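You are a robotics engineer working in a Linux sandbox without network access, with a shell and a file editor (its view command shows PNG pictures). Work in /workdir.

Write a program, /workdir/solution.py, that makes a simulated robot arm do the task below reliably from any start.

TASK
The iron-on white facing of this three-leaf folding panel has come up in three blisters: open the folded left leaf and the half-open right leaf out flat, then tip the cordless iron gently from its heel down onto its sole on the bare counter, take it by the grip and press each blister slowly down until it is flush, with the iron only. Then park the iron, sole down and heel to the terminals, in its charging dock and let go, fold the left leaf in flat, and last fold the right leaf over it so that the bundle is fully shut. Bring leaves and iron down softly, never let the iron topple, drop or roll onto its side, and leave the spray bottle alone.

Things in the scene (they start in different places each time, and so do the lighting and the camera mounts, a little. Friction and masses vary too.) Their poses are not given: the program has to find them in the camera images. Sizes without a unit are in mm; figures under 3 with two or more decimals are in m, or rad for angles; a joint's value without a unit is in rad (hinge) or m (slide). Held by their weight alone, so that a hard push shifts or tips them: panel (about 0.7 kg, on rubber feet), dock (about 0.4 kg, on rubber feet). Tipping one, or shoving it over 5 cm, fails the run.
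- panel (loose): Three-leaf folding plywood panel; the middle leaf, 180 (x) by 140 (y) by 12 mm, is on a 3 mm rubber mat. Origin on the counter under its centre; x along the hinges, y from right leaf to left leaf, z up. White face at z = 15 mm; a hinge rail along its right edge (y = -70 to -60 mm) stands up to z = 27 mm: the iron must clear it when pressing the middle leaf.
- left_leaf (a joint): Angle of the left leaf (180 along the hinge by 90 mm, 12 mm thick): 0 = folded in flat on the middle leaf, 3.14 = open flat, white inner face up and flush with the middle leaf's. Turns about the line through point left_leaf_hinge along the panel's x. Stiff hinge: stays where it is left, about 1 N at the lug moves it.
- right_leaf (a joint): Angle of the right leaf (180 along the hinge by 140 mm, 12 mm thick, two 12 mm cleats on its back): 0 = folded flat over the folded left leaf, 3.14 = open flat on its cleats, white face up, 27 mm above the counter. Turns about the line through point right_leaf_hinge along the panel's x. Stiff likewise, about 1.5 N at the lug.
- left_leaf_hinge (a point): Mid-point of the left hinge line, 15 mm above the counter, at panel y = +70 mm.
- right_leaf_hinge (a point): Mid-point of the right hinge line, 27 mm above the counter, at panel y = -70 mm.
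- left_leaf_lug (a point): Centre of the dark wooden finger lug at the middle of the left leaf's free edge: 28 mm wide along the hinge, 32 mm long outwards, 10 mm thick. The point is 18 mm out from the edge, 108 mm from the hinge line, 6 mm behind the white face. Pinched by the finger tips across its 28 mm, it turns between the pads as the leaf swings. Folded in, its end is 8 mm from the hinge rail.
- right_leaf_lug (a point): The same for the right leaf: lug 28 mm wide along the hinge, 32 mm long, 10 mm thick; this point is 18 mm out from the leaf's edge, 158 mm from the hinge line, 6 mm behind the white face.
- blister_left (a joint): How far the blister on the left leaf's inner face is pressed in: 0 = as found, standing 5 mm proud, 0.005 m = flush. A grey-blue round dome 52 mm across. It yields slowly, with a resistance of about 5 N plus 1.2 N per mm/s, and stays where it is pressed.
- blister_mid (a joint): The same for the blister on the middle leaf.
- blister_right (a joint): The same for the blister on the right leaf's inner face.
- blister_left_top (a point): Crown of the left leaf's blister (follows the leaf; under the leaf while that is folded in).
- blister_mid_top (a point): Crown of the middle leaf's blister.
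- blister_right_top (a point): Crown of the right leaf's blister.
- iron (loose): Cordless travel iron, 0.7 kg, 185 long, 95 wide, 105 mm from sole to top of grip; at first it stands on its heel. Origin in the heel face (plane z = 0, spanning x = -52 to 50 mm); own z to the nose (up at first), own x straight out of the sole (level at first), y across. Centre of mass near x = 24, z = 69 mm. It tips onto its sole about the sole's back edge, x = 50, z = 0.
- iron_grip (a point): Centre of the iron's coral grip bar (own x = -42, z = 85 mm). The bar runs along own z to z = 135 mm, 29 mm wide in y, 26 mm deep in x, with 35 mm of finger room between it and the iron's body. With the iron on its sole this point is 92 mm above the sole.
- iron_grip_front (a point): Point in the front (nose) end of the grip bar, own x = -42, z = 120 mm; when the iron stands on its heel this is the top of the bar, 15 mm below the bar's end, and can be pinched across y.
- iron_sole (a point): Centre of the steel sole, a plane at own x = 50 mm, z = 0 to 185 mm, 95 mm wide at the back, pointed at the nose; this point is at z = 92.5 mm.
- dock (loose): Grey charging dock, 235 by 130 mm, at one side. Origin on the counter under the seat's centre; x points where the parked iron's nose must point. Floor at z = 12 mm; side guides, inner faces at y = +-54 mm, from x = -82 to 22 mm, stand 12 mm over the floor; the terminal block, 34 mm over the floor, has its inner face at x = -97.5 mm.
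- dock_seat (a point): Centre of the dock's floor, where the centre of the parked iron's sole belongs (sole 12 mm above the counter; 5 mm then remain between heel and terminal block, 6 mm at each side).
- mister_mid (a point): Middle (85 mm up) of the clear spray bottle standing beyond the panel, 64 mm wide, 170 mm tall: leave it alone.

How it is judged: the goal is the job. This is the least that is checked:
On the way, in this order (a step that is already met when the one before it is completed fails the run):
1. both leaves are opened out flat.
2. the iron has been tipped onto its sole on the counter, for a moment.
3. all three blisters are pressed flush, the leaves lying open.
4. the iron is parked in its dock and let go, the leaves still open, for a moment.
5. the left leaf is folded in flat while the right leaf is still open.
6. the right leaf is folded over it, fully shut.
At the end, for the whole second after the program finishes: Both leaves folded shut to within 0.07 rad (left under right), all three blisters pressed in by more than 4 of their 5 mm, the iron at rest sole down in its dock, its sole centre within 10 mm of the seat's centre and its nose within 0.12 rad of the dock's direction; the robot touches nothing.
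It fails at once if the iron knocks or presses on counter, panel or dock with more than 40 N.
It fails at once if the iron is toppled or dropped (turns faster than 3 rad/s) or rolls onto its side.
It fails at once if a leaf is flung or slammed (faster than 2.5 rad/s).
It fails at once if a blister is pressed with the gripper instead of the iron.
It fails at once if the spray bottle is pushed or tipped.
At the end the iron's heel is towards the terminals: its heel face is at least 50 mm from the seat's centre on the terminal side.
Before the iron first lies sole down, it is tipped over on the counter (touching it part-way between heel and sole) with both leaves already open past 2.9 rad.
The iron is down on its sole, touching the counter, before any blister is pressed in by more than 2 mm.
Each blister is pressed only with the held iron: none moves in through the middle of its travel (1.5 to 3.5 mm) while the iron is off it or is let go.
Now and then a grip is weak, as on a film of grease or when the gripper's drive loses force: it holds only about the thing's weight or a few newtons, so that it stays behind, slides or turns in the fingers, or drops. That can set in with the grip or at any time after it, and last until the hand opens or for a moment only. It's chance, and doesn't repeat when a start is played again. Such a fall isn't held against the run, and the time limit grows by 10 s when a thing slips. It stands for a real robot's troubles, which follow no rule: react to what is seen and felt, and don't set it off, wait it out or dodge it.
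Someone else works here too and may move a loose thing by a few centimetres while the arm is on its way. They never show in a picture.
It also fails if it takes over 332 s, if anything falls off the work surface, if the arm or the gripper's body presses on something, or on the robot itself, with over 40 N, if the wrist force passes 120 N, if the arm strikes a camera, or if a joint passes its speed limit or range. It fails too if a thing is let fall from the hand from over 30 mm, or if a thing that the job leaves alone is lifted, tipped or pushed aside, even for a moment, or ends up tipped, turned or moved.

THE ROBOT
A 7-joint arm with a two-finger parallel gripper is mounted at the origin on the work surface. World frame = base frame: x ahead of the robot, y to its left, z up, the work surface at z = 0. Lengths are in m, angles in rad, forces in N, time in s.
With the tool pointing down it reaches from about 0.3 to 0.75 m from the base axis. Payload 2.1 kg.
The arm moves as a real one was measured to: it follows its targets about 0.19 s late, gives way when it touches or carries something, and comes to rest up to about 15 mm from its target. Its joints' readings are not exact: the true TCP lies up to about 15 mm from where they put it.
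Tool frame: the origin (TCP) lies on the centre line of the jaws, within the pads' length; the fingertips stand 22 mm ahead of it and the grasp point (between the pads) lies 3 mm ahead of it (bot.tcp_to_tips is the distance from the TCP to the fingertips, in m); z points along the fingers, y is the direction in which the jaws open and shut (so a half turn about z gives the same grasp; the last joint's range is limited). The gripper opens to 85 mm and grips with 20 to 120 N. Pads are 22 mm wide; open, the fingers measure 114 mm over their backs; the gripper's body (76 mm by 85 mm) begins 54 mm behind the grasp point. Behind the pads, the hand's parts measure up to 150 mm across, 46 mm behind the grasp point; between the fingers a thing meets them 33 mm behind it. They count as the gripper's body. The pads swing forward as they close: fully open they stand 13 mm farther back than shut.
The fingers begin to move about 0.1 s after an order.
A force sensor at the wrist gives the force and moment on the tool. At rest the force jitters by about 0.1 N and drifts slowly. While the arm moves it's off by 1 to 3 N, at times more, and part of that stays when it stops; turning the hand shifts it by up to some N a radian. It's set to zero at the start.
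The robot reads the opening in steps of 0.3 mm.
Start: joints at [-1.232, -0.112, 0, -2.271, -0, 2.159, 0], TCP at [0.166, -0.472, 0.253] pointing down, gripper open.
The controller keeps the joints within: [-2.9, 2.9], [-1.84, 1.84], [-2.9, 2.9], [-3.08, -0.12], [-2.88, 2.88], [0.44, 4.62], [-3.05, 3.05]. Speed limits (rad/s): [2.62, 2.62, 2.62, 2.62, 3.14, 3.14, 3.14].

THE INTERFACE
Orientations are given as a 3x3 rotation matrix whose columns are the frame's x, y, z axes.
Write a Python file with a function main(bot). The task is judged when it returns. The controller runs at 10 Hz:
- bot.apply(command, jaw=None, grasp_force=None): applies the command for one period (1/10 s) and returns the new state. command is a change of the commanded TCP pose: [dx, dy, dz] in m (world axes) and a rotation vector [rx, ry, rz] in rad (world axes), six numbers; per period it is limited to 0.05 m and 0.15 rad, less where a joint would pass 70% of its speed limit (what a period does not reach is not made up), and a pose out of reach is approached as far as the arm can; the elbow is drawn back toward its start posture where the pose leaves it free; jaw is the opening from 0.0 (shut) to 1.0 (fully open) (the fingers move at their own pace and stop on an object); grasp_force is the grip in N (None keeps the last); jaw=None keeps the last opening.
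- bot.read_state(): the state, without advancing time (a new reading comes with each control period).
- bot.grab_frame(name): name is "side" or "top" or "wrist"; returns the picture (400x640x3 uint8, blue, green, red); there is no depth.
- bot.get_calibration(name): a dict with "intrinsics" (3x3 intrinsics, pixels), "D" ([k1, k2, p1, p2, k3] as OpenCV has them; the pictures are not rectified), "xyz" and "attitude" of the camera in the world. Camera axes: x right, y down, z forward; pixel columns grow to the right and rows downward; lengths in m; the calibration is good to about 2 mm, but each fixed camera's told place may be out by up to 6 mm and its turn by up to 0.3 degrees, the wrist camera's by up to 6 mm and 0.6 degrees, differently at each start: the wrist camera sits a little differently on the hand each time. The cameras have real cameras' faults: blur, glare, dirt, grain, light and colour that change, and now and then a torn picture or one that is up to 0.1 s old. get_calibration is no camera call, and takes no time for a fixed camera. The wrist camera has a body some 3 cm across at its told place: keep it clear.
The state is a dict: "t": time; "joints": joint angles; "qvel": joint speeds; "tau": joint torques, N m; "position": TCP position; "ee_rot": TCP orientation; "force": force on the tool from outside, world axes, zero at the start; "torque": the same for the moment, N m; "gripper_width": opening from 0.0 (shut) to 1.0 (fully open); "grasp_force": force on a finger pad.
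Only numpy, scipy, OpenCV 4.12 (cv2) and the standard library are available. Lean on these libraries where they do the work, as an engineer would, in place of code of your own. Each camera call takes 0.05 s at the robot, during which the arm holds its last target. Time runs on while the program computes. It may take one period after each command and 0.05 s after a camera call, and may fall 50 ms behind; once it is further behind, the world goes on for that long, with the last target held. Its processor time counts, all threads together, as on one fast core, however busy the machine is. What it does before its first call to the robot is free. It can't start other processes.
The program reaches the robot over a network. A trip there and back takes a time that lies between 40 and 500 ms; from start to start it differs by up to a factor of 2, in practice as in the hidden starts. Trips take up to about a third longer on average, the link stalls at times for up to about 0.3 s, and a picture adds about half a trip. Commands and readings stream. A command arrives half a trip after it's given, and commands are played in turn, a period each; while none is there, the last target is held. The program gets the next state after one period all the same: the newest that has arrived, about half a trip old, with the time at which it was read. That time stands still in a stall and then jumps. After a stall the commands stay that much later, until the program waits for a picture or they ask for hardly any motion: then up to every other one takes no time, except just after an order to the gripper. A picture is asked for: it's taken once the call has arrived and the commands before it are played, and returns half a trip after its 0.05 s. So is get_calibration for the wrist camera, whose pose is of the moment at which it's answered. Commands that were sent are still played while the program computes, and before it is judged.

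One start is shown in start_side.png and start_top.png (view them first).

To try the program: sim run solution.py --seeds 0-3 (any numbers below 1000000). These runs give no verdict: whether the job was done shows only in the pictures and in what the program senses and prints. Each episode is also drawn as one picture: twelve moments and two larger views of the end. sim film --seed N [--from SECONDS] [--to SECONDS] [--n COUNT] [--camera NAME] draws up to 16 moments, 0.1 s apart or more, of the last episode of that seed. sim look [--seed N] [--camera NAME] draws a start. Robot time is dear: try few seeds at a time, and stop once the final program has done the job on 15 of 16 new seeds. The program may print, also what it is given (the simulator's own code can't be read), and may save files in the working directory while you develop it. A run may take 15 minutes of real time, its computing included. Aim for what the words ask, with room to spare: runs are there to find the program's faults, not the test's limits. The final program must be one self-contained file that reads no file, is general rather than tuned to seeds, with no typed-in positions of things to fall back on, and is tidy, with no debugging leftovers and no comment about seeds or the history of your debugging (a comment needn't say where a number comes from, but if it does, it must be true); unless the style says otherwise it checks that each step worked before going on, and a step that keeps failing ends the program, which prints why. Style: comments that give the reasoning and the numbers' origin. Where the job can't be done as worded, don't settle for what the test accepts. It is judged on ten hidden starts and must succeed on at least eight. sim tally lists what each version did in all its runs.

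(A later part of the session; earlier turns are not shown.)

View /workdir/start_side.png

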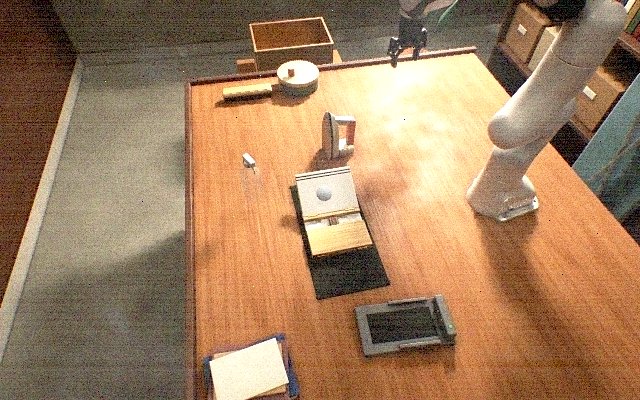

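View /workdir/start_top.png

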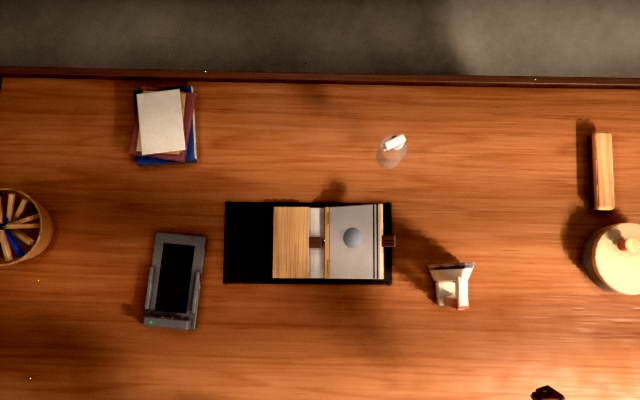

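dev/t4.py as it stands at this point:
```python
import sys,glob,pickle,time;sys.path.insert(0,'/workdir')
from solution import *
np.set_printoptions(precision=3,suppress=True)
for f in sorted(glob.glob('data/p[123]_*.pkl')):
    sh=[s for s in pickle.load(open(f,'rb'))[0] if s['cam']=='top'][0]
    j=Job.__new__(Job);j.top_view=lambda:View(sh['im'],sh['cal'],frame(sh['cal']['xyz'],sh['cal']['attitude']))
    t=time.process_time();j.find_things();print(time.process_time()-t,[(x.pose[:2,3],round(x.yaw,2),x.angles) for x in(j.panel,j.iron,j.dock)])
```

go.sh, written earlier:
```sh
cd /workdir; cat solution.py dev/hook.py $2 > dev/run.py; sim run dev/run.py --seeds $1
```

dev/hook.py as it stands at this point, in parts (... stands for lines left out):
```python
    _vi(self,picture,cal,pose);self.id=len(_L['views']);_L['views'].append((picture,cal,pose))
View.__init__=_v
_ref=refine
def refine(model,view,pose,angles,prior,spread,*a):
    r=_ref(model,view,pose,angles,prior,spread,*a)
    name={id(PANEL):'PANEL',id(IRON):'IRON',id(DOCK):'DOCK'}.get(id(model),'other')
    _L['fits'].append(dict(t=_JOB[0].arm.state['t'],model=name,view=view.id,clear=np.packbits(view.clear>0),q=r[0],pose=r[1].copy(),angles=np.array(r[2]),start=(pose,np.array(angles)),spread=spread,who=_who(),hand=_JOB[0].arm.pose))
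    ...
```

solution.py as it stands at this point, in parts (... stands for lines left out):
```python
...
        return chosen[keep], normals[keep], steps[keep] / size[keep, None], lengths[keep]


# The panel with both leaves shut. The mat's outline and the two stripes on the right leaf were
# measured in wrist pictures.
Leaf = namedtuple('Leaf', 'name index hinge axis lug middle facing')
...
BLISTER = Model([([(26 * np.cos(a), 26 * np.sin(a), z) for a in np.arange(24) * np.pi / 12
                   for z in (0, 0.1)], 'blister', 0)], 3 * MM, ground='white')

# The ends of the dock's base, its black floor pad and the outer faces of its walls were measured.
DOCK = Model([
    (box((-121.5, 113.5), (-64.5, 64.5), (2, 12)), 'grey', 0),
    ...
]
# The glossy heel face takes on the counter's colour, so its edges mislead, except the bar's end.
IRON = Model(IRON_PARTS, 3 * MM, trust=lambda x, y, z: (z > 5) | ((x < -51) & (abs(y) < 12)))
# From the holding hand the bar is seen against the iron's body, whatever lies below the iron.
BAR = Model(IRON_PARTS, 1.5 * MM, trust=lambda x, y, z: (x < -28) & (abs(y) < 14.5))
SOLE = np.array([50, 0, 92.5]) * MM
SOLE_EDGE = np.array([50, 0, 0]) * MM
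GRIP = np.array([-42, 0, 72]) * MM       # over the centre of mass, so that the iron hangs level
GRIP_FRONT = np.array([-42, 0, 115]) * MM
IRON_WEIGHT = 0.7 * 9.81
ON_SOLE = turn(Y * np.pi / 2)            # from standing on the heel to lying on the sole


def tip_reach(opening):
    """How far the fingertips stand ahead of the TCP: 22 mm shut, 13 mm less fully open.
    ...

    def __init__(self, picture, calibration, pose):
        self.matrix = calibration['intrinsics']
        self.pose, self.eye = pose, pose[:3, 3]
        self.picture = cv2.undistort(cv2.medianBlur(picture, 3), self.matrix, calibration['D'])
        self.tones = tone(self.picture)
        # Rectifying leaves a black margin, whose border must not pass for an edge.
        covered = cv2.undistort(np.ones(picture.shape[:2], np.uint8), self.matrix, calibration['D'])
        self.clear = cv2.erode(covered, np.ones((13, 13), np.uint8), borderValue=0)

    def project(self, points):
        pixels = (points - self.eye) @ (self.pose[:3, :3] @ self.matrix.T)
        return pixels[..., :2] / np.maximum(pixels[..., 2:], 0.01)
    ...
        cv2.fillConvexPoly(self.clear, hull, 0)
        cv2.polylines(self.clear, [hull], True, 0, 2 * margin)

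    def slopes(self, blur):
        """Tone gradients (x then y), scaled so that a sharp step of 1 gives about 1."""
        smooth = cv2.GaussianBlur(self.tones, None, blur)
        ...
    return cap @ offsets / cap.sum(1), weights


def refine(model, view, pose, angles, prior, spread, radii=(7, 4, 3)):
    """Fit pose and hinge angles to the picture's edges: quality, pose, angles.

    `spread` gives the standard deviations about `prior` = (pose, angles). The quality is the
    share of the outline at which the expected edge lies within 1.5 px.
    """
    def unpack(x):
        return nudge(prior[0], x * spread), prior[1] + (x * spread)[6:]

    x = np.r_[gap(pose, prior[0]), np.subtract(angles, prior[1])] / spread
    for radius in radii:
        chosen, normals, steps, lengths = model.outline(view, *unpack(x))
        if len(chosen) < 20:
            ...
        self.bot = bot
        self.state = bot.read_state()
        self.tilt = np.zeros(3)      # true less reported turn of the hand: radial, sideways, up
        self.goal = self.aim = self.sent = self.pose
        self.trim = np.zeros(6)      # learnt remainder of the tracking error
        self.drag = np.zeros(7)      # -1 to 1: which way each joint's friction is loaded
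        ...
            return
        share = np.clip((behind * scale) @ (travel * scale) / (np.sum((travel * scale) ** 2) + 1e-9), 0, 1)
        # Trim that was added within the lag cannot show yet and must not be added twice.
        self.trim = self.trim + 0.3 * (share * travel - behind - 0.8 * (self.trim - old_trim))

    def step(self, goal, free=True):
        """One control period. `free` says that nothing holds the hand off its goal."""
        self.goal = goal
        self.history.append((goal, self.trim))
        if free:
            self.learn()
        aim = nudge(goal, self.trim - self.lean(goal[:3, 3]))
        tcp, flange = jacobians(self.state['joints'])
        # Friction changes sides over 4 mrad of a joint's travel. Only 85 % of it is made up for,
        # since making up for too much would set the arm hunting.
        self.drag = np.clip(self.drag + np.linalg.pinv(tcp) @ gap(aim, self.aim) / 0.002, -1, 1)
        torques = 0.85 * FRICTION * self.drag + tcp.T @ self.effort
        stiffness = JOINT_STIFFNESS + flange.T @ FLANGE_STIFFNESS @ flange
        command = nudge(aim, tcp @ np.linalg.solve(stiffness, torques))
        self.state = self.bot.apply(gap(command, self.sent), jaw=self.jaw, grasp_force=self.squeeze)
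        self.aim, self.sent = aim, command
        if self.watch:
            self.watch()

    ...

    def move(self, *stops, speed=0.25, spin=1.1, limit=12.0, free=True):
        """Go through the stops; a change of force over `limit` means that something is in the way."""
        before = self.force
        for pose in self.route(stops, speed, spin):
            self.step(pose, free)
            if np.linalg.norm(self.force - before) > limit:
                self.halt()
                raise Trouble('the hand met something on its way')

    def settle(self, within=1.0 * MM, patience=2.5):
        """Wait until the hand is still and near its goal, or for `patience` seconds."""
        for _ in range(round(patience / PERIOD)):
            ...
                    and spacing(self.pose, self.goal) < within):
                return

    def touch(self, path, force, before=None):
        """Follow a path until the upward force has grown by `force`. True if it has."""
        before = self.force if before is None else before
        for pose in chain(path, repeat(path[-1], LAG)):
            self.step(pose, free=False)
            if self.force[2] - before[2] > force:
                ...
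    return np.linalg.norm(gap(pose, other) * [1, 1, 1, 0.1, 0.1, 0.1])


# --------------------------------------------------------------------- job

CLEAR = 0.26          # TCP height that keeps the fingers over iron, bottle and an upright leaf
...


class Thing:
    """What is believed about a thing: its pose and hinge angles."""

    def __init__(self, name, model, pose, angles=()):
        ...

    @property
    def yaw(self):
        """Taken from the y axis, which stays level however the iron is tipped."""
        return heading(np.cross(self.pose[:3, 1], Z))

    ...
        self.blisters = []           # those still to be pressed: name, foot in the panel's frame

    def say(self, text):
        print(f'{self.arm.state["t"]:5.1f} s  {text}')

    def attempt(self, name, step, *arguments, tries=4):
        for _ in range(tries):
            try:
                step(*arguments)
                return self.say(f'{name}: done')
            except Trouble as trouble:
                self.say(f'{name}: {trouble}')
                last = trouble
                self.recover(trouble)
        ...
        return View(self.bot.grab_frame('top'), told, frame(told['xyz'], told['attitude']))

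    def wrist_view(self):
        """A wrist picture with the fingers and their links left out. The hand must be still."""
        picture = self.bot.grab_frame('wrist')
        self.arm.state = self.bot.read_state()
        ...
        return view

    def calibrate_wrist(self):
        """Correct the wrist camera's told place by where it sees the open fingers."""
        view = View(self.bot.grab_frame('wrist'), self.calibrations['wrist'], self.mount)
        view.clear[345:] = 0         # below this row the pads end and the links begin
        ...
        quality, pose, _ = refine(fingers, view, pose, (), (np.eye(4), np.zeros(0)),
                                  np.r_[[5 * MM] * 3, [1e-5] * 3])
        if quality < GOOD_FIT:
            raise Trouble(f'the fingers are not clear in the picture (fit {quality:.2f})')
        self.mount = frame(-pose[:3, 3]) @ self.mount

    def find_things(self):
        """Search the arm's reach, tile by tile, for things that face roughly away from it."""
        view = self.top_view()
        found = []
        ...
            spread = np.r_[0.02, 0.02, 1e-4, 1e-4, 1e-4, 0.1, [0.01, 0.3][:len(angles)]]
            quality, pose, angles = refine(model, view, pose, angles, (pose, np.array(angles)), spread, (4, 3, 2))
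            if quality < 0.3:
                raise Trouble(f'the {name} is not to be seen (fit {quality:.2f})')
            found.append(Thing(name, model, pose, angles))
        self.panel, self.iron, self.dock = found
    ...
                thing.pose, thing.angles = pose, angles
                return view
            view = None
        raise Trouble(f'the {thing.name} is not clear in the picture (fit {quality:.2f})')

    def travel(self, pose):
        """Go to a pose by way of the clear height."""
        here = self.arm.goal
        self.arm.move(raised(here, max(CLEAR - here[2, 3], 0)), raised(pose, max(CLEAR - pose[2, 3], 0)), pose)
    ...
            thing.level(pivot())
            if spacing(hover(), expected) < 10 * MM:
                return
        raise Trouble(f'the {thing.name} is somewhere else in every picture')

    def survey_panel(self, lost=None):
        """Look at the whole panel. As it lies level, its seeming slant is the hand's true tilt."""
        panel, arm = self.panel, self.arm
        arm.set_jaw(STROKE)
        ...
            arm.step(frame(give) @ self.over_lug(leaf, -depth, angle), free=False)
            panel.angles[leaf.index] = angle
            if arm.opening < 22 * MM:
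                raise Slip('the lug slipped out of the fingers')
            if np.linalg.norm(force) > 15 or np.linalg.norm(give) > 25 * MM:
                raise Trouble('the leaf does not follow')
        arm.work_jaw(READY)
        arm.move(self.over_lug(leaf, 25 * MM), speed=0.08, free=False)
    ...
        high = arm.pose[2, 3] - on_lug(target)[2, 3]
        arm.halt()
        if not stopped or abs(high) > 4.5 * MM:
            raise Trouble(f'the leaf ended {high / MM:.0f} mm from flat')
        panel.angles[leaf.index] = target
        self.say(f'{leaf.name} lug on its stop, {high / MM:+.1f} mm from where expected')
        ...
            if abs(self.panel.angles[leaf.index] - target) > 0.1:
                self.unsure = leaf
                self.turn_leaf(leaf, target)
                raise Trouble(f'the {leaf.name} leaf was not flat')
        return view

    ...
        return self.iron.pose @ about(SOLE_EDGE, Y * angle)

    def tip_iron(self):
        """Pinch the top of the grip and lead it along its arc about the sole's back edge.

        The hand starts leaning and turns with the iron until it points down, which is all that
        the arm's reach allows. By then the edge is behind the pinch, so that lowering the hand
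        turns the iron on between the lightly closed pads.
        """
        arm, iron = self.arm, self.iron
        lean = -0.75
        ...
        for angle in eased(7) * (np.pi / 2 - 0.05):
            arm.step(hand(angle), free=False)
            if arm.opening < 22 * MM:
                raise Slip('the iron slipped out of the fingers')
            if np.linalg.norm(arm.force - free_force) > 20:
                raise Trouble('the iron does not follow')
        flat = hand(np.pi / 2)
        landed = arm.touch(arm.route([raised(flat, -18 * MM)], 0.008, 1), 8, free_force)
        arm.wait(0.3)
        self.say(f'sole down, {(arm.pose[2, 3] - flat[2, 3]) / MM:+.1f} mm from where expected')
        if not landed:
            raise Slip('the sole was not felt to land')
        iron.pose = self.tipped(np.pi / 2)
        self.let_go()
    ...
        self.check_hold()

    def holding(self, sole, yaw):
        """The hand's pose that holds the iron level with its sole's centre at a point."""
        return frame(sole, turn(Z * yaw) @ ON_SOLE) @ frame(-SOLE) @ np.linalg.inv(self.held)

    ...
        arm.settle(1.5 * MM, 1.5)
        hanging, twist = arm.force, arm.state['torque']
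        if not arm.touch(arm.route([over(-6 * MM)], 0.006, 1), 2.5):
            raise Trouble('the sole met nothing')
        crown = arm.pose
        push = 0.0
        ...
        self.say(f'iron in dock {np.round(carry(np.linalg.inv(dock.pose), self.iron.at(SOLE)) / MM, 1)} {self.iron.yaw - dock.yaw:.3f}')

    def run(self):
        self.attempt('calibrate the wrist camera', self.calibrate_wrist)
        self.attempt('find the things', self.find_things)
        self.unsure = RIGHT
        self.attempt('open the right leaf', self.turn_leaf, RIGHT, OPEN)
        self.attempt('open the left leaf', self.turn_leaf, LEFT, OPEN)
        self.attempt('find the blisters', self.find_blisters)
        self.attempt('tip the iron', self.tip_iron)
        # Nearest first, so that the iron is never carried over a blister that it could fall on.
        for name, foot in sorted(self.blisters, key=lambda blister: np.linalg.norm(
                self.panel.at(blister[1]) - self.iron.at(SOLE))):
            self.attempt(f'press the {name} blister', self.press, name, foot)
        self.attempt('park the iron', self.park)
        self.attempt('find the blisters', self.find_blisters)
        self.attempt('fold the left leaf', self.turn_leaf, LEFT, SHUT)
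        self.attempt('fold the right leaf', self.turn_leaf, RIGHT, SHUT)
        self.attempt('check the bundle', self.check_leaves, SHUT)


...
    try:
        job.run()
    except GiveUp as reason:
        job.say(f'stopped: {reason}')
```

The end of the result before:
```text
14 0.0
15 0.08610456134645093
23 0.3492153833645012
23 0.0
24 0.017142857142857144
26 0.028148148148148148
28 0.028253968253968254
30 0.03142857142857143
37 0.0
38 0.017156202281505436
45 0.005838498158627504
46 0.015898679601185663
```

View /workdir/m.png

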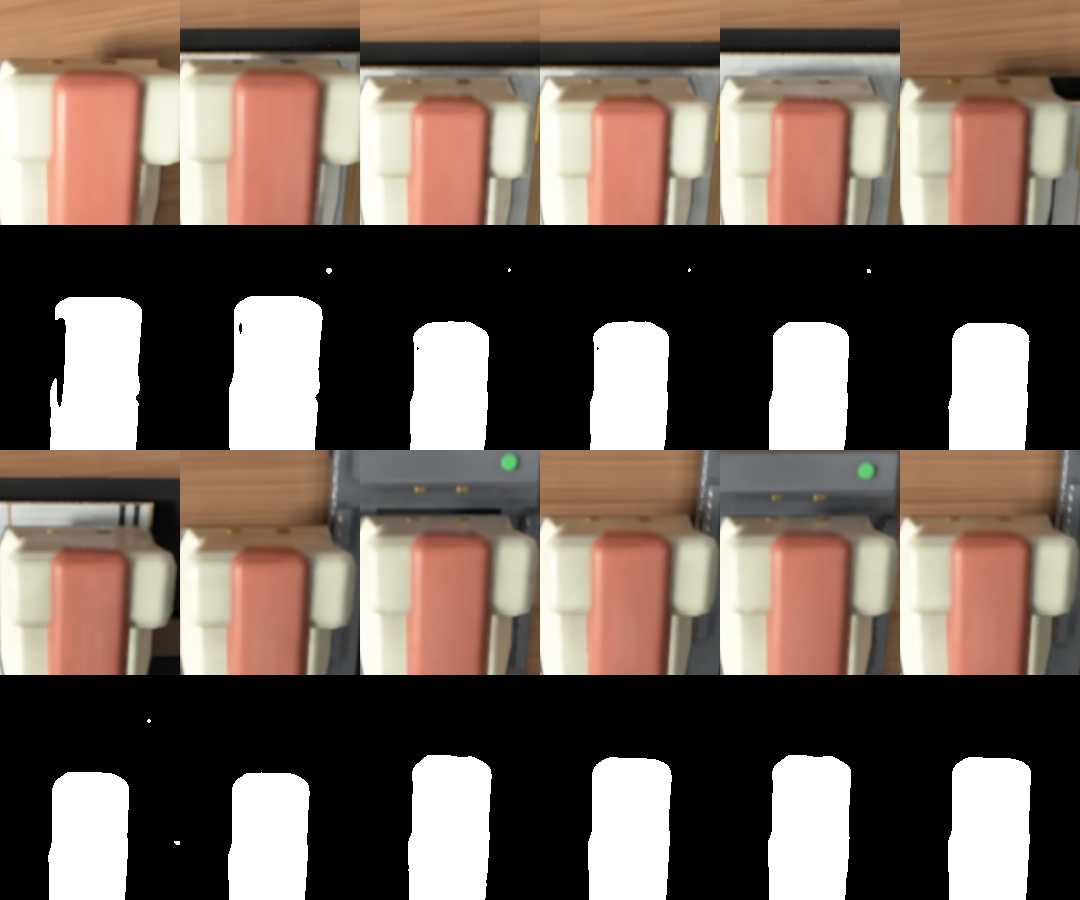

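```bash
cd /workdir; cat > dev/job.py <<'E'
# --------------------------------------------------------------------- job

CLEAR = 0.26          # TCP height that keeps the fingers over iron, bottle and an upright leaf
# The sole is carried 11 mm over the highest blister: so low that an iron that slips over the
# panel lands while its grip is still between the pads.
CARRY = 43 * MM
READY = 56 * MM       # jaw opening before a pinch: 13 mm to spare on each side of lug or grip
GOOD_FIT = 0.45       # in trials true fits scored over 0.5, false ones up to 0.4


class Thing:
    """What is believed about a thing: its pose and hinge angles."""

    def __init__(self, name, model, pose, angles=()):
        self.name, self.model, self.pose, self.angles = name, model, pose, np.array(angles, float)

    def at(self, point):
        return carry(self.pose, point)

    def own(self, point):
        return carry(np.linalg.inv(self.pose), point)

    @property
    def yaw(self):
        """Taken from the y axis, which stays level however the iron is tipped."""
        return heading(np.cross(self.pose[:3, 1], Z))

    @property
    def standing(self):
        return self.pose[2, 2] > 0.7

    def slant(self):
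        """The rotation vector that would set the thing level on its base, or the iron on its sole."""
        return np.cross(self.pose[:3, 2] if self.standing else -self.pose[:3, 0], Z)

    def level(self, pivot):
        self.pose = about(pivot, self.slant()) @ self.pose


class Job:
    def __init__(self, bot):
        self.bot, self.arm = bot, Arm(bot)
        self.calibrations = {name: bot.get_calibration(name) for name in ('top', 'wrist')}
        told = self.calibrations['wrist']
        self.mount = np.linalg.inv(self.arm.pose) @ frame(told['xyz'], told['attitude'])
        self.panel = self.iron = self.dock = None
        self.loose_leaf = RIGHT      # the leaf whose angle is not known, if any
        self.blisters = {}           # name: centre of its foot in the panel's frame
        self.proud = []              # names of the blisters that are still to be pressed
        self.iron_astray = False     # the iron has slipped and may lie askew on something
        self.held = None             # while the iron is held: its pose in the hand's frame,
        self.bar_seen = None         # how its grip looked when taken,
        self.unloaded = None         # and the force reading without it

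    def say(self, text):
        print(f'{self.arm.state["t"]:5.1f} s  {text}')

    def attempt(self, name, step, *arguments, tries=4):
        """Run a step until it works."""
        trouble = None
        for _ in range(tries):
            try:
                if trouble:
                    self.recover(trouble)
                step(*arguments)
                return self.say(f'{name}: done')
            except Trouble as new:
                trouble = new
                self.say(f'{name}: {trouble}')
        raise GiveUp(f'could not {name} in {tries} tries: {trouble}')

    def recover(self, trouble):
        """Get clear of whatever is touched, so that the step can start afresh."""
        arm = self.arm
        if self.held is None:
            return self.let_go()
        try:
            if isinstance(trouble, Slip):
                raise trouble
            arm.effort = HANGING
            arm.halt()
            arm.wait(0.4)
            self.check_hold()
            self.lift_iron()
        except Slip:
            self.put_down()

    def let_go(self):
        arm = self.arm
        arm.watch, arm.effort, self.held = None, np.zeros(6), None
        arm.halt()
        arm.work_jaw(READY)
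        arm.move(arm.goal @ frame(-Z * 45 * MM), speed=0.1, limit=np.inf, free=False)

    # -- seeing

    def top_view(self):
        told = self.calibrations['top']
        return View(self.bot.grab_frame('top'), told, frame(told['xyz'], told['attitude']))

    def wrist_view(self):
        """A wrist picture with the fingers and their links left out. The hand must be still."""
        picture = self.bot.grab_frame('wrist')
        self.arm.state = self.bot.read_state()
        hand = self.arm.pose
        view = View(picture, self.calibrations['wrist'], hand @ self.mount)
        half, tip = self.arm.opening / 2 / MM, tip_reach(self.arm.opening) / MM
        for side in (-1, 1):
            for corners in (box((-13, 14), (half - 3, half + 16), (tip + 3, tip - 40)),
                            box((-20, 20), (half - 6, half + 38), (tip - 40, tip - 55))):
                view.hide(carry(hand, np.array(corners) * [1, side, 1] * MM))
        view.clear[378:] = 0         # the palm can show in the last rows
        if self.held is not None:
            view.hide_iron(hand @ self.held)
        return view

    def calibrate_wrist(self):
        """Correct the wrist camera's told place by where it sees the open fingers."""
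        view = View(self.bot.grab_frame('wrist'), self.calibrations['wrist'], self.mount)
        view.clear[345:] = 0         # below this row the pads end and the links begin
        fingers = finger_model(self.bot.read_state()['gripper_width'] * STROKE)
        depths = [(frame(Z * depth * MM), ()) for depth in (-6, -3, 0, 3, 6)]
        _, pose, _ = search(fingers, view, depths, 9 * MM, 2)
        quality, pose, _ = refine(fingers, view, pose, (), np.r_[[5 * MM] * 3, [1e-5] * 3])
        if quality < GOOD_FIT:
            raise Trouble(f'the fingers are not clear in the picture (fit {quality:.2f})')
        self.mount = frame(-pose[:3, 3]) @ self.mount

    def find_things(self):
        """Search the arm's reach, tile by tile, for things that face roughly away from it."""
        view = self.top_view()
        found = []
        for name, model, angles in (('panel', PANEL, (SHUT, 2.6)), ('iron', IRON, ()), ('dock', DOCK, ())):
            guesses = [(frame(tile, turn(Z * yaw)), angles) for yaw in np.arange(-0.4, 0.41, 0.1)
                       for tile in box((0.4, 0.6), np.arange(-0.4, 0.41, 0.2), [0])]
            _, pose, angles = search(model, view, guesses, 0.11, 2)
            spread = np.r_[0.02, 0.02, 1e-4, 1e-4, 1e-4, 0.1, [0.01, 0.3][:len(angles)]]
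            quality, pose, angles = refine(model, view, pose, angles, spread, (4, 3, 2))
            if quality < GOOD_FIT:
                raise Trouble(f'the {name} is not to be seen (fit {quality:.2f})')
            found.append(Thing(name, model, pose, angles))
        self.panel, self.iron, self.dock = found

    def locate(self, thing, view=None, others=lambda pose: [], tilt=0.005):
        """Measure a thing from the wrist and return the picture.

        The search is wide enough to follow a thing that someone has moved, and widens with each
        new picture. `others(pose)` gives further (pose, angles) to try; `tilt` is how far from
        level the thing may seem.
        """
        pose = thing.pose
        for span, reach, pitch in ((0.05, 0.06, 0.06), (0.08, 0.3, 0.06), (0.1, 0.7, 0.1)):
            view = view or self.wrist_view()
            guesses = [(nudge(thing.pose, np.r_[0, 0, 0, 0, 0, yaw]), thing.angles)
                       for yaw in np.arange(-reach, reach + 0.01, pitch)]
            _, pose, angles = search(thing.model, view, guesses + others(pose), span, 3)
            spread = np.r_[0.02, 0.02, 0.008, tilt, tilt, 0.1, [0.03] * len(angles)]
            quality, pose, angles = refine(thing.model, view, pose, angles, spread)
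            if quality > GOOD_FIT:
                thing.pose, thing.angles = pose, angles
                return view
            view = None
        raise Trouble(f'the {thing.name} is not clear in the picture (fit {quality:.2f})')

    def travel(self, pose):
        """Go to a pose by way of the clear height."""
        here = self.arm.goal
        self.arm.move(raised(here, max(CLEAR - here[2, 3], 0)), raised(pose, max(CLEAR - pose[2, 3], 0)), pose)

    def home_in(self, thing, hover, pivot, tilt=0.005):
        """Go to `hover()` and look, until a look leaves that pose nearly where it was."""
        for _ in range(4):
            expected = hover()
            self.arm.move(expected, speed=0.13, limit=12 if self.held is None else 6)
            self.arm.settle(6 * MM)
            self.locate(thing, None if self.held is None else self.check_hold(), tilt=tilt)
            if np.linalg.norm(thing.slant()) < 0.06:
                thing.level(pivot())
            if spacing(hover(), expected) < 12 * MM:
                return
        raise Trouble(f'the {thing.name} is somewhere else in every picture')

    def survey_panel(self):
        """Look at the whole panel. As it lies level, its seeming slant is the hand's true tilt."""
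        panel, arm, leaf = self.panel, self.arm, self.loose_leaf
        arm.set_jaw(STROKE)
        self.travel(upright(panel.at([-0.01, -0.015, 0.29]), panel.yaw))
        arm.settle(10 * MM)
        sweep = [np.where(np.arange(2) == leaf.index, angle, panel.angles)
                 for angle in np.linspace(SHUT, OPEN, 32)] if leaf else []
        view = self.locate(panel, others=lambda pose: [(pose, angles) for angles in sweep], tilt=0.02)
        correction = about(arm.pose[:3, 3], panel.slant())
        arm.straighten(panel.slant())
        panel.pose, view.pose = correction @ panel.pose, correction @ view.pose
        self.loose_leaf = None
        return view

    # -- the leaves

    def lug(self, leaf, angle, out=18 * MM):
        """The point of the lug that lies `out` from the leaf's edge."""
        return self.panel.at(carry(about(leaf.hinge, leaf.axis * angle), leaf.edge + leaf.outward * out))

    def tips_at(self, leaf, point):
        """The hand's pose, jaws along the hinge, with its shut fingertips at a point."""
        return upright(point + Z * tip_reach(0), self.panel.yaw + leaf.facing)

    def turn_leaf(self, leaf, target):
        """Pull a leaf by its lug until just past upright, then push it down onto its stop.

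        A lug that is led further works its way out of the pads as it turns between them.
        """
        arm, panel = self.arm, self.panel
        if self.loose_leaf:
            self.survey_panel()
        self.loose_leaf = leaf
        sense = 1 if target == OPEN else -1

        def lug():
            return self.lug(leaf, panel.angles[leaf.index])

        arm.set_jaw(READY)
        self.travel(self.tips_at(leaf, lug() + Z * 0.06))
        self.home_in(panel, lambda: self.tips_at(leaf, lug() + Z * 0.04), lug)
        start = panel.angles[leaf.index]
        if sense * (start - np.pi / 2) < 0.1:
            self.pull(leaf, start, np.pi / 2 + sense * 0.2)
            start = np.pi / 2 + sense * 0.2
        self.push(leaf, start, target, sense)
        panel.angles[leaf.index], self.loose_leaf = target, None

    def pull(self, leaf, start, end):
        arm = self.arm
        # The left lug's centre lies only 6 mm over the middle leaf or the mat.
        depth = 4 * MM if leaf is LEFT else 7 * MM

        def pinch(angle):
            # 22 mm out, the pads clear the rail by 7 mm and stay off the middle blister.
            return self.tips_at(leaf, self.lug(leaf, angle, 22 * MM) - Z * depth)

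        self.close_on(pinch(start), 15 * MM, 28 * MM, 20)    # the lightest grip lets the lug turn
        before = arm.force
        for share in chain(eased(0.8 + abs(end - start) / 0.6), repeat(1, 3)):
            arm.step(pinch(start + share * (end - start)), free=False)
            if arm.opening < 22 * MM:
                raise Slip('the lug slipped out of the fingers')
            if np.linalg.norm(arm.force - before) > 14:
                raise Trouble('the leaf does not follow')
        arm.work_jaw(READY)

    def push(self, leaf, start, target, sense):
        arm, panel = self.arm, self.panel
        ahead = panel.pose[:3, 1] * leaf.outward[1] * -sense      # level, the way the leaf falls

        def on_lug(angle, above=0.0):
            # The fingertips' leading edge, 11 mm from their centre, rides on the lug's face,
            # which is 5 mm from the lug's centre. On a flat lug they end up centred.
            sine, cosine = np.sin(abs(angle - target)), np.cos(angle - target)
            offset = -ahead * 16 * MM * sine + Z * cosine * (5 * MM + 11 * MM * sine / (1 + sine))
            return self.tips_at(leaf, self.lug(leaf, angle) + offset + Z * above)

        # Start 15 mm behind the lug, to which the fingers come level or from above.
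        start -= sense * 15 * MM / np.linalg.norm(self.lug(leaf, start) - panel.at(leaf.hinge))
        behind = on_lug(start)
        arm.move(raised(behind, max(arm.goal[2, 3] - behind[2, 3], 0)), speed=0.08, limit=6)
        arm.work_jaw(0, 20)
        if arm.opening > 3 * MM:
            raise Trouble('the fingers shut on the lug instead of behind it')
        arc = [on_lug(angle) for angle in np.linspace(start, target - sense * 0.06, 16)]
        arm.move(*arc, speed=0.075, limit=8, free=False)
        # The hinge takes at most 1.5 N, so 5 N is the stop.
        stopped = arm.touch([on_lug(target), on_lug(target, -16 * MM)], 0.012, 5)
        high = arm.pose[2, 3] - on_lug(target)[2, 3]
        if not stopped or abs(high) > 5 * MM:
            raise Trouble(f'the leaf ended {high / MM:.0f} mm from flat')
        self.say(f'{leaf.name} leaf on its stop, {high / MM:+.1f} mm from where expected')
        arm.halt()
        arm.move(raised(arm.goal, 20 * MM), speed=0.1, limit=np.inf, free=False)

    def close_on(self, pose, back, width, squeeze):
        """Come in along the fingers from `back` away and pinch. Returns the force before pinching."""
        arm = self.arm
        arm.move(pose @ frame(-Z * back), speed=0.06, limit=6)
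        arm.settle(2.5 * MM, 1.5)
        arm.move(pose, speed=0.035, limit=5)
        arm.settle(1.3 * MM, 2)
        before = arm.force
        arm.work_jaw(0, squeeze)
        if abs(arm.opening - width) > 4 * MM:
            raise Trouble(f'the fingers closed to {arm.opening / MM:.0f} mm, not {width / MM:.0f}')
        return before

    def check_leaves(self, target):
        """Survey the panel; a leaf that is not flat is turned again."""
        view = self.survey_panel()
        for leaf in (LEFT, RIGHT):
            if abs(self.panel.angles[leaf.index] - target) > 0.08:
                self.turn_leaf(leaf, target)
                raise Trouble(f'the {leaf.name} leaf was not flat')
        return view

    def find_blisters(self):
        view = self.check_leaves(OPEN)
        for name, middle in LEAF_MIDDLES.items():
            score, pose, _ = search(DOMES[0], view, [(self.panel.pose @ frame(middle), ())], 35 * MM, 1.5)
            # Glare can wash a blister out; the sole, laid on the leaf's middle, covers it anyway.
            self.blisters[name] = self.panel.own(pose[:3, 3]) if score > 0.2 else middle
            self.say(f'{name} blister at {np.round(self.blisters[name][:2] / MM)} mm (contrast {score:.2f})')
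        self.proud = list(self.blisters)

    def check_blisters(self):
        """A dome that stands 1 mm proud still shows as a disc 23 mm across."""
        view = self.check_leaves(OPEN)
        for name, foot in self.blisters.items():
            place = [(self.panel.pose @ frame(foot), ())]
            score = max(search(dome, view, place, 5 * MM, 1.5)[0] for dome in DOMES)
            self.say(f'{name} blister after pressing: contrast {score:.2f}')
            if score > 0.3:
                self.proud.append(name)

    # -- the iron

    def at_grip(self, point, depth, pitch=0.0, iron=None):
        """The hand's pose with its fingertips `depth` past a point of the grip bar."""
        point = carry(self.iron.pose if iron is None else iron, point)
        return upright(point, self.iron.yaw, pitch) @ frame(Z * (depth - tip_reach(29 * MM)))

    def tip_iron(self):
        """Pinch the top of the grip and lead it along its arc about the sole's back edge.

        The hand starts leaning and turns with the iron until it points down, which is all that
        the arm's reach allows. By then the edge is behind the pinch, so that lowering the hand
        turns the iron on between the lightly closed pads.
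        """
        arm, iron = self.arm, self.iron
        lean, depth = -0.75, 14 * MM
        arm.set_jaw(STROKE)
        self.travel(upright(iron.at(SOLE) * [1, 1, 0] + Z * 0.29, iron.yaw))
        arm.settle(10 * MM)
        # After a slip the iron may have come down either way.
        other_way = about(SOLE_EDGE, Y * np.pi / 2 * (1 if iron.standing else -1))
        self.locate(iron, others=lambda pose: [(iron.pose @ other_way, ()), (pose, ())])
        if not iron.standing:
            return
        arm.set_jaw(READY)
        self.home_in(iron, lambda: self.at_grip(GRIP_FRONT, -0.06, lean), lambda: iron.at(GRIP_FRONT))
        unloaded = self.close_on(self.at_grip(GRIP_FRONT, depth, lean), 34 * MM, 29 * MM, 20)

        def tipped(angle):
            return iron.pose @ about(SOLE_EDGE, Y * angle)

        def hand(angle):
            return self.at_grip(GRIP_FRONT, depth, min(lean + angle, 0), tipped(angle))

        path = [hand(angle) for angle in eased(6.5) * (np.pi / 2 - 0.06)]
        for count, pose in enumerate(path):
            arm.step(pose, free=False)
            if arm.opening < 22 * MM:
                raise Slip('the iron slipped out of the fingers')
            if np.linalg.norm(arm.force - unloaded) > 16:
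                # Letting go half-way would topple it, so it is first stood back on its heel.
                for earlier in path[count::-1]:
                    arm.step(earlier, free=False)
                arm.wait(0.5)
                raise Trouble('the iron does not follow')
        flat = hand(np.pi / 2)
        # Turning the iron in the pinch takes less than its weight gives, so 5 N is the sole.
        landed = arm.touch([flat, raised(flat, -28 * MM)], 0.01, 5, unloaded)
        low = flat[2, 3] - arm.pose[2, 3]
        iron.pose = tipped(np.pi / 2)
        if not landed:
            raise Slip('the sole was not felt to land')
        self.say(f'sole down, {-low / MM:+.1f} mm from where expected')
        self.let_go()

    def resting_poses(self, pose):
        """How the iron may lie after a slip: on counter, dock or a leaf, or across a step."""
        level = frame(carry(pose, SOLE) * [1, 1, 0], turn(Z * self.iron.yaw))
        return [(level @ frame(Z * (self.panel.pose[2, 3] + height), turn(X * roll) @ ON_SOLE) @ frame(-SOLE), ())
                for height in (0, 0.015, 0.03) for roll in (-0.15, 0, 0.15)]

    def take_iron(self):
        arm, iron = self.arm, self.iron
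        arm.set_jaw(READY)
        tilt = 0.08 if self.iron_astray else 0.005
        if self.iron_astray:
            arm.move(upright(iron.at(GRIP) * [1, 1, 0] + Z * 0.25, iron.yaw))
            arm.settle(10 * MM)
            self.locate(iron, others=self.resting_poses, tilt=tilt)
        self.home_in(iron, lambda: self.at_grip(GRIP, -0.06), lambda: iron.at(GRIP), tilt)
        # 19 mm from the tips is the grasp point, the middle of the pads.
        self.unloaded = self.close_on(self.at_grip(GRIP, 19 * MM), 38 * MM, 28 * MM, FIRM)
        # Closing has centred and squared the bar; only its height, length and pitch are as seen.
        x, _, z = carry(np.linalg.inv(arm.pose), iron.at(GRIP))
        square = FLIP @ turn(Y * -np.arcsin(iron.pose[2, 2])) @ ON_SOLE
        self.held, self.iron_astray = frame([x, 0, z], square) @ frame(-GRIP), False
        self.bar_seen = self.bar_mask(self.wrist_view())
        arm.watch, arm.effort = self.watch_iron, HANGING
        self.lift_iron()
        arm.settle(6 * MM)
        if self.unloaded[2] - arm.force[2] < 0.5 * IRON_WEIGHT:
            raise Slip('the iron stayed behind')

    def holding(self, sole, yaw):
        """The hand's pose that holds the iron level with its sole's centre at a point."""
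        return frame(sole, turn(Z * yaw) @ ON_SOLE) @ frame(-SOLE) @ np.linalg.inv(self.held)

    def held_iron(self):
        return Thing('iron', IRON, self.arm.pose @ self.held)

    def lift_iron(self):
        iron = self.held_iron()
        x, y, z = iron.at(SOLE)
        height = max(self.panel.pose[2, 3] + CARRY, z + 8 * MM)
        self.arm.move(self.holding([x, y, height], iron.yaw), speed=0.06, limit=np.inf, free=False)

    def watch_iron(self):
        if self.arm.opening < 22 * MM or self.arm.state['grasp_force'] < 0.3 * FIRM:
            raise Slip('the grip on the iron gave way')

    def bar_mask(self, view):
        """Where the grip's coral shows between heel and fingers, highlights filled in."""
        behind_fingers = np.array(box([-55], (-24, 24), (-14, 42))) * MM
        x, y, width, height = cv2.boundingRect(np.int32(view.project(
            carry(self.arm.pose @ self.held, behind_fingers))))
        redness = cv2.GaussianBlur(view.tones[max(y, 0):y + height, x:x + width, 2], None, 1.5)
        # In the lower half the bar fills over half of the window and the cream body the rest.
        body, bar = np.percentile(redness[len(redness) // 2:], (15, 85))
        shapes, _ = cv2.findContours(np.uint8(redness > (body + bar) / 2), cv2.RETR_EXTERNAL,
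                                     cv2.CHAIN_APPROX_SIMPLE, offset=(x, max(y, 0)))
        mask = np.zeros_like(view.clear)
        if shapes:
            cv2.fillConvexPoly(mask, cv2.convexHull(max(shapes, key=cv2.contourArea)), 1)
        return mask

    def check_hold(self):
        """See that the iron sits in the hand as it did when taken, and return the picture."""
        for _ in range(2):           # one picture alone may be torn
            view = self.wrist_view()
            # Light changes the mask by some 3 %; sliding 10 mm down or 5 mm along, by 10 %.
            change = (self.bar_mask(view) ^ self.bar_seen).sum() / (self.bar_seen.sum() + 1)
            self.say(f'bar {change:.3f}')
            if change < 0.1:
                return view
        raise Slip('the iron has shifted in the fingers')

    def put_down(self):
        """Lower the iron onto whatever is under it and open the hand, which ends a weak grip."""
        arm = self.arm
        arm.watch, arm.effort = None, np.zeros(6)
        self.iron.pose, self.iron_astray = self.held_iron().pose, True
        arm.halt()
        if arm.opening > 22 * MM:
            # A slipping grip never builds up force, so the way down ends at the counter.
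            sole = self.iron.at(SOLE)
            drop = max(sole[2] - self.panel.pose[2, 3], 0) + 4 * MM
            arm.touch([raised(arm.goal, -drop)], 0.015, 2, self.unloaded)
            # The iron's own weight sinks a blister, which must not happen after it is let go.
            if any(np.abs(self.iron.own(self.panel.at(self.blisters[name]))[1]) < 0.075 for name in self.proud):
                arm.wait(4)
        self.let_go()

    def press(self, name):
        arm, panel, foot = self.arm, self.panel, self.blisters[name]
        if self.held is None:
            self.take_iron()
        # The nose stays over the mat, away from the bottle, and the side 14 mm off the rail.
        x = min(foot[0], 10 * MM)
        y = max(foot[1], 2 * MM) if name == 'middle' else foot[1]

        def over(height, sideways=y):
            return self.holding(panel.at([x, sideways, height]), panel.yaw)

        # Coming in line with the panel first keeps the nose from sweeping past the bottle.
        arm.move(over(CARRY, panel.own(self.held_iron().at(SOLE))[1]), over(CARRY), speed=0.13, limit=6)
        self.home_in(panel, lambda: over(CARRY), lambda: panel.at(foot))
        hanging = arm.state
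        arm.move(over(foot[2] + 11 * MM), speed=0.03, limit=5)
        if not arm.touch([over(foot[2] - 8 * MM)], 0.007, 2, hanging['force']):
            raise Slip('the sole met nothing')
        crown = arm.pose[2, 3]
        self.bear_down(foot, hanging, over(foot[2] - 8 * MM)[2, 3])
        high = arm.pose[2, 3] - over(foot[2])[2, 3]
        self.say(f'{name} blister sank {(crown - arm.pose[2, 3]) / MM:.1f} mm, '
                 f'sole {high / MM:+.1f} mm from where expected')
        if high > 7 * MM:
            raise Trouble('the sole did not come down on the facing')
        # Lying flat on the facing has shown how high and level the iron really hangs.
        iron = self.held_iron()
        iron.level(iron.at(GRIP))
        self.held = np.linalg.inv(arm.pose) @ raised(iron.pose, panel.at(foot)[2] - iron.at(SOLE)[2])
        self.proud.remove(name)
        arm.effort = HANGING
        arm.halt()
        self.lift_iron()

    def bear_down(self, foot, hanging, lowest):
        """Build up 18 N through the blister until the sole lies flat and has stopped sinking.

        That is over three times what the blister withstands and under half of what is allowed.
        Raising it by 4 N/s sinks the blister at about 3 mm/s. A sole that lands on one edge first
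        would leave the blister proud, so the hand gives way to any moment about the blister.
        """
        arm, centre = self.arm, self.panel.at(foot)
        push, twist, heights = 0.0, np.zeros(3), deque(maxlen=6)
        for _ in range(100):
            force = arm.force - hanging['force']
            sensor = carry(arm.pose, -Z * TCP)       # moments are reported about the last joint
            moment = (arm.state['torque'] - hanging['torque'] - np.cross(centre - sensor, force)) * [1, 1, 0]
            push = np.clip(push + np.clip(0.15 * (19 - force[2]), -0.8, 0.4), 0, 28)
            twist = np.clip(twist + 0.15 * moment, -2.5, 2.5)
            arm.effort = HANGING + np.r_[-Z * push, np.cross(centre - arm.pose[:3, 3], -Z * push) + twist]
            arm.step(arm.goal, free=False)
            heights.append(arm.pose[2, 3])
            if heights[-1] < lowest:
                raise Slip('the fingers slide down the grip')
            # At 16 N, 0.4 N m puts the centre of pressure 25 mm off: well inside the sole.
            if force[2] > 16 and np.linalg.norm(moment) < 0.4 and np.ptp(heights) < 0.3 * MM:
                return
        raise Trouble(f'the sole does not settle flat ({force[2]:.0f} N, {np.linalg.norm(moment):.1f} N m)')

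    def park(self):
        arm, dock, iron = self.arm, self.dock, self.iron
        if self.held is None:
            self.take_iron()

        def over(forward, sideways, height):
            return self.holding(dock.at(SEAT + np.array([forward, sideways, height])), dock.yaw)

        # The iron hides most of what is under it, so the dock is first measured from beside it,
        # from a height that clears the terminal block.
        side = np.clip(dock.own(self.held_iron().at(SOLE))[1], -0.12, 0.12)
        arm.move(over(25 * MM, side, 45 * MM), speed=0.13, limit=6)
        arm.settle(8 * MM)
        self.locate(dock, self.check_hold())
        dock.level(dock.at(SEAT))
        self.home_in(dock, lambda: over(12 * MM, 0, 42 * MM), lambda: dock.at(SEAT))
        # 2 mm forward shares the room between the terminal block and the 10 mm allowed.
        seat = over(2 * MM, 0, 0)
        arm.move(raised(seat, 19 * MM), speed=0.04, limit=5)
        arm.settle(1.5 * MM, 3)
        hanging = arm.force
        arm.move(raised(seat, 7 * MM), speed=0.015, limit=4)
        landed = arm.touch([raised(seat, -18 * MM)], 0.009, IRON_WEIGHT, hanging)
        high = arm.pose[2, 3] - seat[2, 3]
        self.say(f'sole on the dock, {high / MM:+.1f} mm from where expected')
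        if high > 6.5 * MM:
            raise Trouble('the sole rides on a guide')
        if not landed:
            raise Slip('the sole was not felt to land')
        iron.pose = self.held_iron().pose
        self.let_go()
        self.check_parked()

    def check_parked(self):
        arm, dock, iron = self.arm, self.dock, self.iron
        arm.move(self.at_grip(GRIP, -0.085))
        arm.settle(10 * MM)
        view = self.locate(iron)
        view.hide_iron(iron.pose)
        self.locate(dock, view)
        off, turned = dock.own(iron.at(SOLE)) - SEAT, iron.yaw - dock.yaw
        self.say(f'sole {np.round(off / MM, 1)} mm from the seat, turned {turned:+.3f} rad')
        if np.linalg.norm(off[:2]) > 8 * MM or abs(turned) > 0.08:
            raise Trouble('the iron is not in its seat')

    def iron_blisters(self):
        """Press, park and look; once more if a blister still shows."""
        for _ in range(2):
            # Nearest first, so that the iron is not carried across a blister it could fall on.
            start = self.iron.at(SOLE)
            for name in sorted(self.proud, key=lambda n: np.linalg.norm(self.panel.at(self.blisters[n]) - start)):
                self.attempt(f'press the {name} blister', self.press, name)
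            self.attempt('park the iron', self.park)
            self.attempt('check the blisters', self.check_blisters)
            if not self.proud:
                return
            self.travel(self.at_grip(GRIP, -0.1))
        raise GiveUp(f'still proud after two rounds: {", ".join(self.proud)}')

    def run(self):
        self.attempt('calibrate the wrist camera', self.calibrate_wrist)
        self.attempt('find the things', self.find_things)
        # The right leaf opens first, so that it is out of the hand's way at the left lug.
        self.attempt('open the right leaf', self.turn_leaf, RIGHT, OPEN)
        self.attempt('open the left leaf', self.turn_leaf, LEFT, OPEN)
        self.attempt('find the blisters', self.find_blisters)
        self.attempt('tip the iron', self.tip_iron)
        self.iron_blisters()
        self.attempt('fold the left leaf', self.turn_leaf, LEFT, SHUT)
        self.attempt('fold the right leaf', self.turn_leaf, RIGHT, SHUT)
        self.attempt('check the bundle', self.check_leaves, SHUT)


def main(bot):
    job = Job(bot)
    try:
        job.run()
    except GiveUp as reason:
        job.say(f'stopped: {reason}')
        if job.held is not None:
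            job.put_down()
E
python3 - <<'E'
s=open('solution.py').read()
def rep(a,b,n=1):
    global s
    assert s.count(a)>=1,a
    s=s.replace(a,b)
def between(a,b,new):
    global s
    i=s.index(a);j=s.index(b,i);s=s[:i]+new+s[j:]
s=s[:s.index('# --------------------------------------------------------------------- job')]+open('dev/job.py').read()
between("# The panel with both leaves shut.","# The ends of the dock","""# `edge` is the lug's root and `outward` its direction, both with the leaf shut. `facing` is the
# hand's turn that keeps the wrist camera over the panel, away from the iron or dock beside it.
Leaf = namedtuple('Leaf', 'name index hinge axis edge outward facing')
LEFT = Leaf('left', 0, np.array([0, 70, 15]) * MM, -X, np.array([0, -20, 21]) * MM, -Y, np.pi / 2)
RIGHT = Leaf('right', 1, np.array([0, -70, 27]) * MM, X, np.array([0, 70, 33]) * MM, Y, -np.pi / 2)
SHUT, OPEN = 0.0, np.pi
# The middle of each open leaf's plain facing.
LEAF_MIDDLES = dict(right=np.array([0, -135, 27]) * MM, middle=np.array([0, 0, 15]) * MM,
                    left=np.array([0, 110, 15]) * MM)

# The panel with both leaves shut. The mat's outline, the dark stripes on the facing and the
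# cleats' places were measured in wrist pictures.
PANEL = Model([
    (box((-105, 105), (-231, 198), (0, 3)), 'black', 0),
    (box((-90, 90), (-70, 70), (3, 14.7)), 'ply', 0),
    (box((-89, 89), (-60, 70), (14.7, 15)), 'white', 0),
    *[(box((-89, 89), (y, y + 3.5), (15, 15.1)), 'black', 0) for y in (41, 50)],
    (box((-90, 90), (-70, -60), (15, 27)), 'ply', 0),
    (box((-90, 90), (-20, 70), (15.5, 27)), 'ply', 1),
    (box((-89, 89), (-19, 70), (15.2, 15.5)), 'white', 1),
    *[(box((-89, 89), (y, y + 3.5), (15.1, 15.2)), 'black', 1) for y in (-11.2, -2.2)],
    (box((-14, 14), (-52, -20), (16, 26)), 'lug', 1),
    (box((-90, 90), (-70, 70), (27.5, 39)), 'ply', 2),
    (box((-89, 89), (-70, 69), (27.2, 27.5)), 'white', 2),
    *[(box((-89, 89), (y, y + 3.5), (27.1, 27.2)), 'black', 2) for y in (48.7, 57.7)],
    *[(box((x, x + 14), (-60, 60), (39, 51)), 'lug', 2) for x in (-87, 73)],
    (box((-14, 14), (70, 102), (28, 38)), 'lug', 2),
], 5 * MM, [(leaf.hinge, leaf.axis) for leaf in (LEFT, RIGHT)])

# A blister's rim as found, and the smaller rims of one that is only partly pressed in.
DOMES = [Model([([(radius * np.cos(a), radius * np.sin(a), z) for a in np.arange(16) * np.pi / 8
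                  for z in (0, 0.1)], 'blister', 0)], 2 * MM, ground='white')
         for radius in (26, 23, 20, 17, 14, 12)]

""")
between("# From the holding hand the bar","SOLE = np","")
rep("IRON_WEIGHT = 0.7 * 9.81\n","IRON_WEIGHT = 0.7 * 9.81\nHANGING = np.r_[Z * IRON_WEIGHT, 0, 0, 0]    # what the hand exerts to carry it\nFIRM = 110                               # N of grip, near the most, against turning in the pads\n")
rep("        self.pose, self.eye = pose, pose[:3, 3]\n","        self.pose = pose\n")
rep("    def project(self, points):","    @property\n    def eye(self):\n        return self.pose[:3, 3]\n\n    def project(self, points):")
rep("    def slopes(self, blur):","""    def hide_iron(self, pose):
        for corners, _, _ in IRON_PARTS:
            self.hide(carry(pose, np.array(corners) * MM), margin=6)

    def slopes(self, blur):""")
rep("def refine(model, view, pose, angles, prior, spread, radii=(7, 4, 3)):","def refine(model, view, pose, angles, spread, radii=(7, 4, 3)):")
rep("""    `spread` gives the standard deviations about `prior` = (pose, angles). The quality is the
    share of the outline at which the expected edge lies within 1.5 px.""","""    `spread` says how far each may be out. The quality is the share of the outline at which the
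    expected edge lies within 1.5 px.""")
rep("return nudge(prior[0], x * spread), prior[1] + (x * spread)[6:]","return nudge(pose, x * spread), angles + (x * spread)[6:]")
rep("    x = np.r_[gap(pose, prior[0]), np.subtract(angles, prior[1])] / spread\n","    x = np.zeros(len(spread))\n")
# arm
rep("self.trim = self.trim + 0.3 * (share * travel - behind - 0.8 * (self.trim - old_trim))","self.trim = self.trim + 0.2 * (share * travel - behind - 0.5 * (self.trim - old_trim))")
between("    def step(self, goal, free=True):","        torques =",'''    def step(self, goal, free=True):
        """One control period. `free` says that nothing holds the hand off its goal."""
        advance, old_trim, self.goal = gap(goal, self.goal), self.trim, goal
        self.history.append((goal, self.trim))
        if free:
            self.learn()
        aim = nudge(goal, self.trim - self.lean(goal[:3, 3]))
        tcp, flange = jacobians(self.state['joints'])
        # Friction changes sides over 4 mrad of a joint's planned travel. Making up for all of it,
        # or as promptly for changes of the trim, would set the arm hunting.
        advance = advance + 0.25 * (self.trim - old_trim)
        self.drag = np.clip(self.drag + np.linalg.pinv(tcp) @ advance / 0.002, -1, 1)
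''')
rep("self.goal = self.aim = self.sent = self.pose","self.goal = self.sent = self.pose")
rep("        self.aim, self.sent = aim, command\n","        self.sent = command\n")
between("        before = self.force\n        for pose in self.route(stops","    def settle",'''        before, over = self.force, 0
        for pose in self.route(stops, speed, spin):
            self.step(pose, free)
            # Single readings jump by some N in a fast move, so it takes two in a row.
            over = over + 1 if np.linalg.norm(self.force - before) > limit else 0
            if over > 1:
                self.halt()
                raise Trouble('the hand met something on its way')

''')
between("    def touch(self","        for pose in chain(path",'''    def touch(self, stops, speed, force, before=None):
        """Go slowly through the stops until the upward force has grown by `force`. True if it has."""
        before = self.force if before is None else before
        path = self.route(stops, speed, 1.0)
''')
open('solution.py','w').write(s)
h=open('dev/hook.py').read()
h=h.replace("angles,prior,spread,*a","angles,spread,*a")
open('dev/hook.py','w').write(h)
E
python3 dev/t4.py; bash dev/go.sh 0-1
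```

```text
2.4744906799999997 [(array([0.536, 0.016]), np.float64(-0.08), array([0.   , 2.821])), (array([ 0.437, -0.329]), np.float64(-0.19), array([], dtype=float64)), (array([0.448, 0.346]), np.float64(-0.1), array([], dtype=float64))]
2.312105519 [(array([0.542, 0.047]), np.float64(0.09), array([0.   , 2.699])), (array([ 0.438, -0.343]), np.float64(-0.02), array([], dtype=float64)), (array([0.425, 0.341]), np.float64(0.01), array([], dtype=float64))]
2.423515759 [(array([0.56 , 0.015]), np.float64(-0.1), array([0.   , 2.756])), (array([ 0.446, -0.317]), np.float64(0.1), array([], dtype=float64)), (array([0.456, 0.355]), np.float64(-0.15), array([], dtype=float64))]
2.3804622 [(array([0.572, 0.022]), np.float64(-0.09), array([-0.   ,  2.703])), (array([ 0.449, -0.332]), np.float64(-0.15), array([], dtype=float64)), (array([0.44, 0.33]), np.float64(-0.01), array([], dtype=float64))]
2.4797668789999996 [(array([0.513, 0.021]), np.float64(-0.09), array([0.   , 2.911])), (array([0.418, 0.351]), np.float64(-0.11), array([], dtype=float64)), (array([ 0.45 , -0.331]), np.float64(0.0), array([], dtype=float64))]
seed 0: ran (137.98 s, 4.59 s of it while the program computed)
  peaks (forces smoothed over 0.04 s; joint_speed as a share of its limit): {'wrist_N': 15.96, 'joint_speed': 0.47}
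  printed:
      0.0 s  calibrate the wrist camera: done
      0.0 s  find the things: done
     16.9 s  right leaf on its stop, -0.6 mm from where expected
     17.4 s  open the right leaf: done
     36.1 s  left leaf on its stop, +1.9 mm from where expected
     36.6 s  open the left leaf: done
     40.6 s  right blister at [   0. -135.] mm (contrast 0.16)
     40.6 s  middle blister at [-19.   1.] mm (contrast 0.21)
     40.6 s  left blister at [ 20. 109.] mm (contrast 0.28)
     40.6 s  find the blisters: done
     59.5 s  sole down, +0.7 mm from where expected
     60.9 s  tip the iron: done
     72.7 s  bar 0.058
     85.3 s  press the right blister: the sole does not settle flat (19 N, 0.8 N m)
     86.0 s  bar 0.059
     87.8 s  bar 0.056
    100.8 s  press the right blister: the sole does not settle flat (19 N, 0.7 N m)
    101.5 s  bar 0.061
    103.3 s  bar 0.057
    115.9 s  press the right blister: the sole does not settle flat (19 N, 0.9 N m)
    116.6 s  bar 0.062
    118.5 s  bar 0.056
    131.1 s  press the right blister: the sole does not settle flat (19 N, 0.9 N m)
    131.1 s  stopped: could not press the right blister in 4 tries: the sole does not settle flat (19 N, 0.9 N m)
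    log /workdir/data/r_15731_860.pkl
seed 1: ran (136.16 s, 4.33 s of it while the program computed)
  peaks (forces smoothed over 0.04 s; joint_speed as a share of its limit): {'wrist_N': 15.27, 'joint_speed': 0.54}
  printed:
      0.0 s  calibrate the wrist camera: done
      0.0 s  find the things: done
     15.8 s  right leaf on its stop, -1.4 mm from where expected
     16.3 s  open the right leaf: done
     34.7 s  left leaf on its stop, +1.1 mm from where expected
     35.2 s  open the left leaf: done
     38.5 s  right blister at [   9. -134.] mm (contrast 0.45)
     38.5 s  middle blister at [-21.   2.] mm (contrast 0.48)
     38.5 s  left blister at [ 20. 111.] mm (contrast 0.48)
     38.5 s  find the blisters: done
     56.7 s  sole down, +2.0 mm from where expected
     58.0 s  tip the iron: done
     68.9 s  bar 0.007
     81.8 s  press the right blister: the sole does not settle flat (19 N, 0.6 N m)
     82.5 s  bar 0.010
     84.3 s  bar 0.007
     97.7 s  press the right blister: the sole does not settle flat (19 N, 0.7 N m)
     98.3 s  bar 0.007
    100.2 s  bar 0.007
    113.4 s  press the right blister: the sole does not settle flat (19 N, 0.7 N m)
    114.0 s  bar 0.007
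    115.9 s  bar 0.007
    129.3 s  press the right blister: the sole does not settle flat (19 N, 0.9 N m)
    129.3 s  stopped: could not press the right blister in 4 tries: the sole does not settle flat (19 N, 0.9 N m)
    log /workdir/data/r_15732_86.pkl
seed 0 drawn, picture: /workdir/pics/film_9_0.png
seed 1 drawn, picture: /workdir/pics/film_9_1.png
2 run
```

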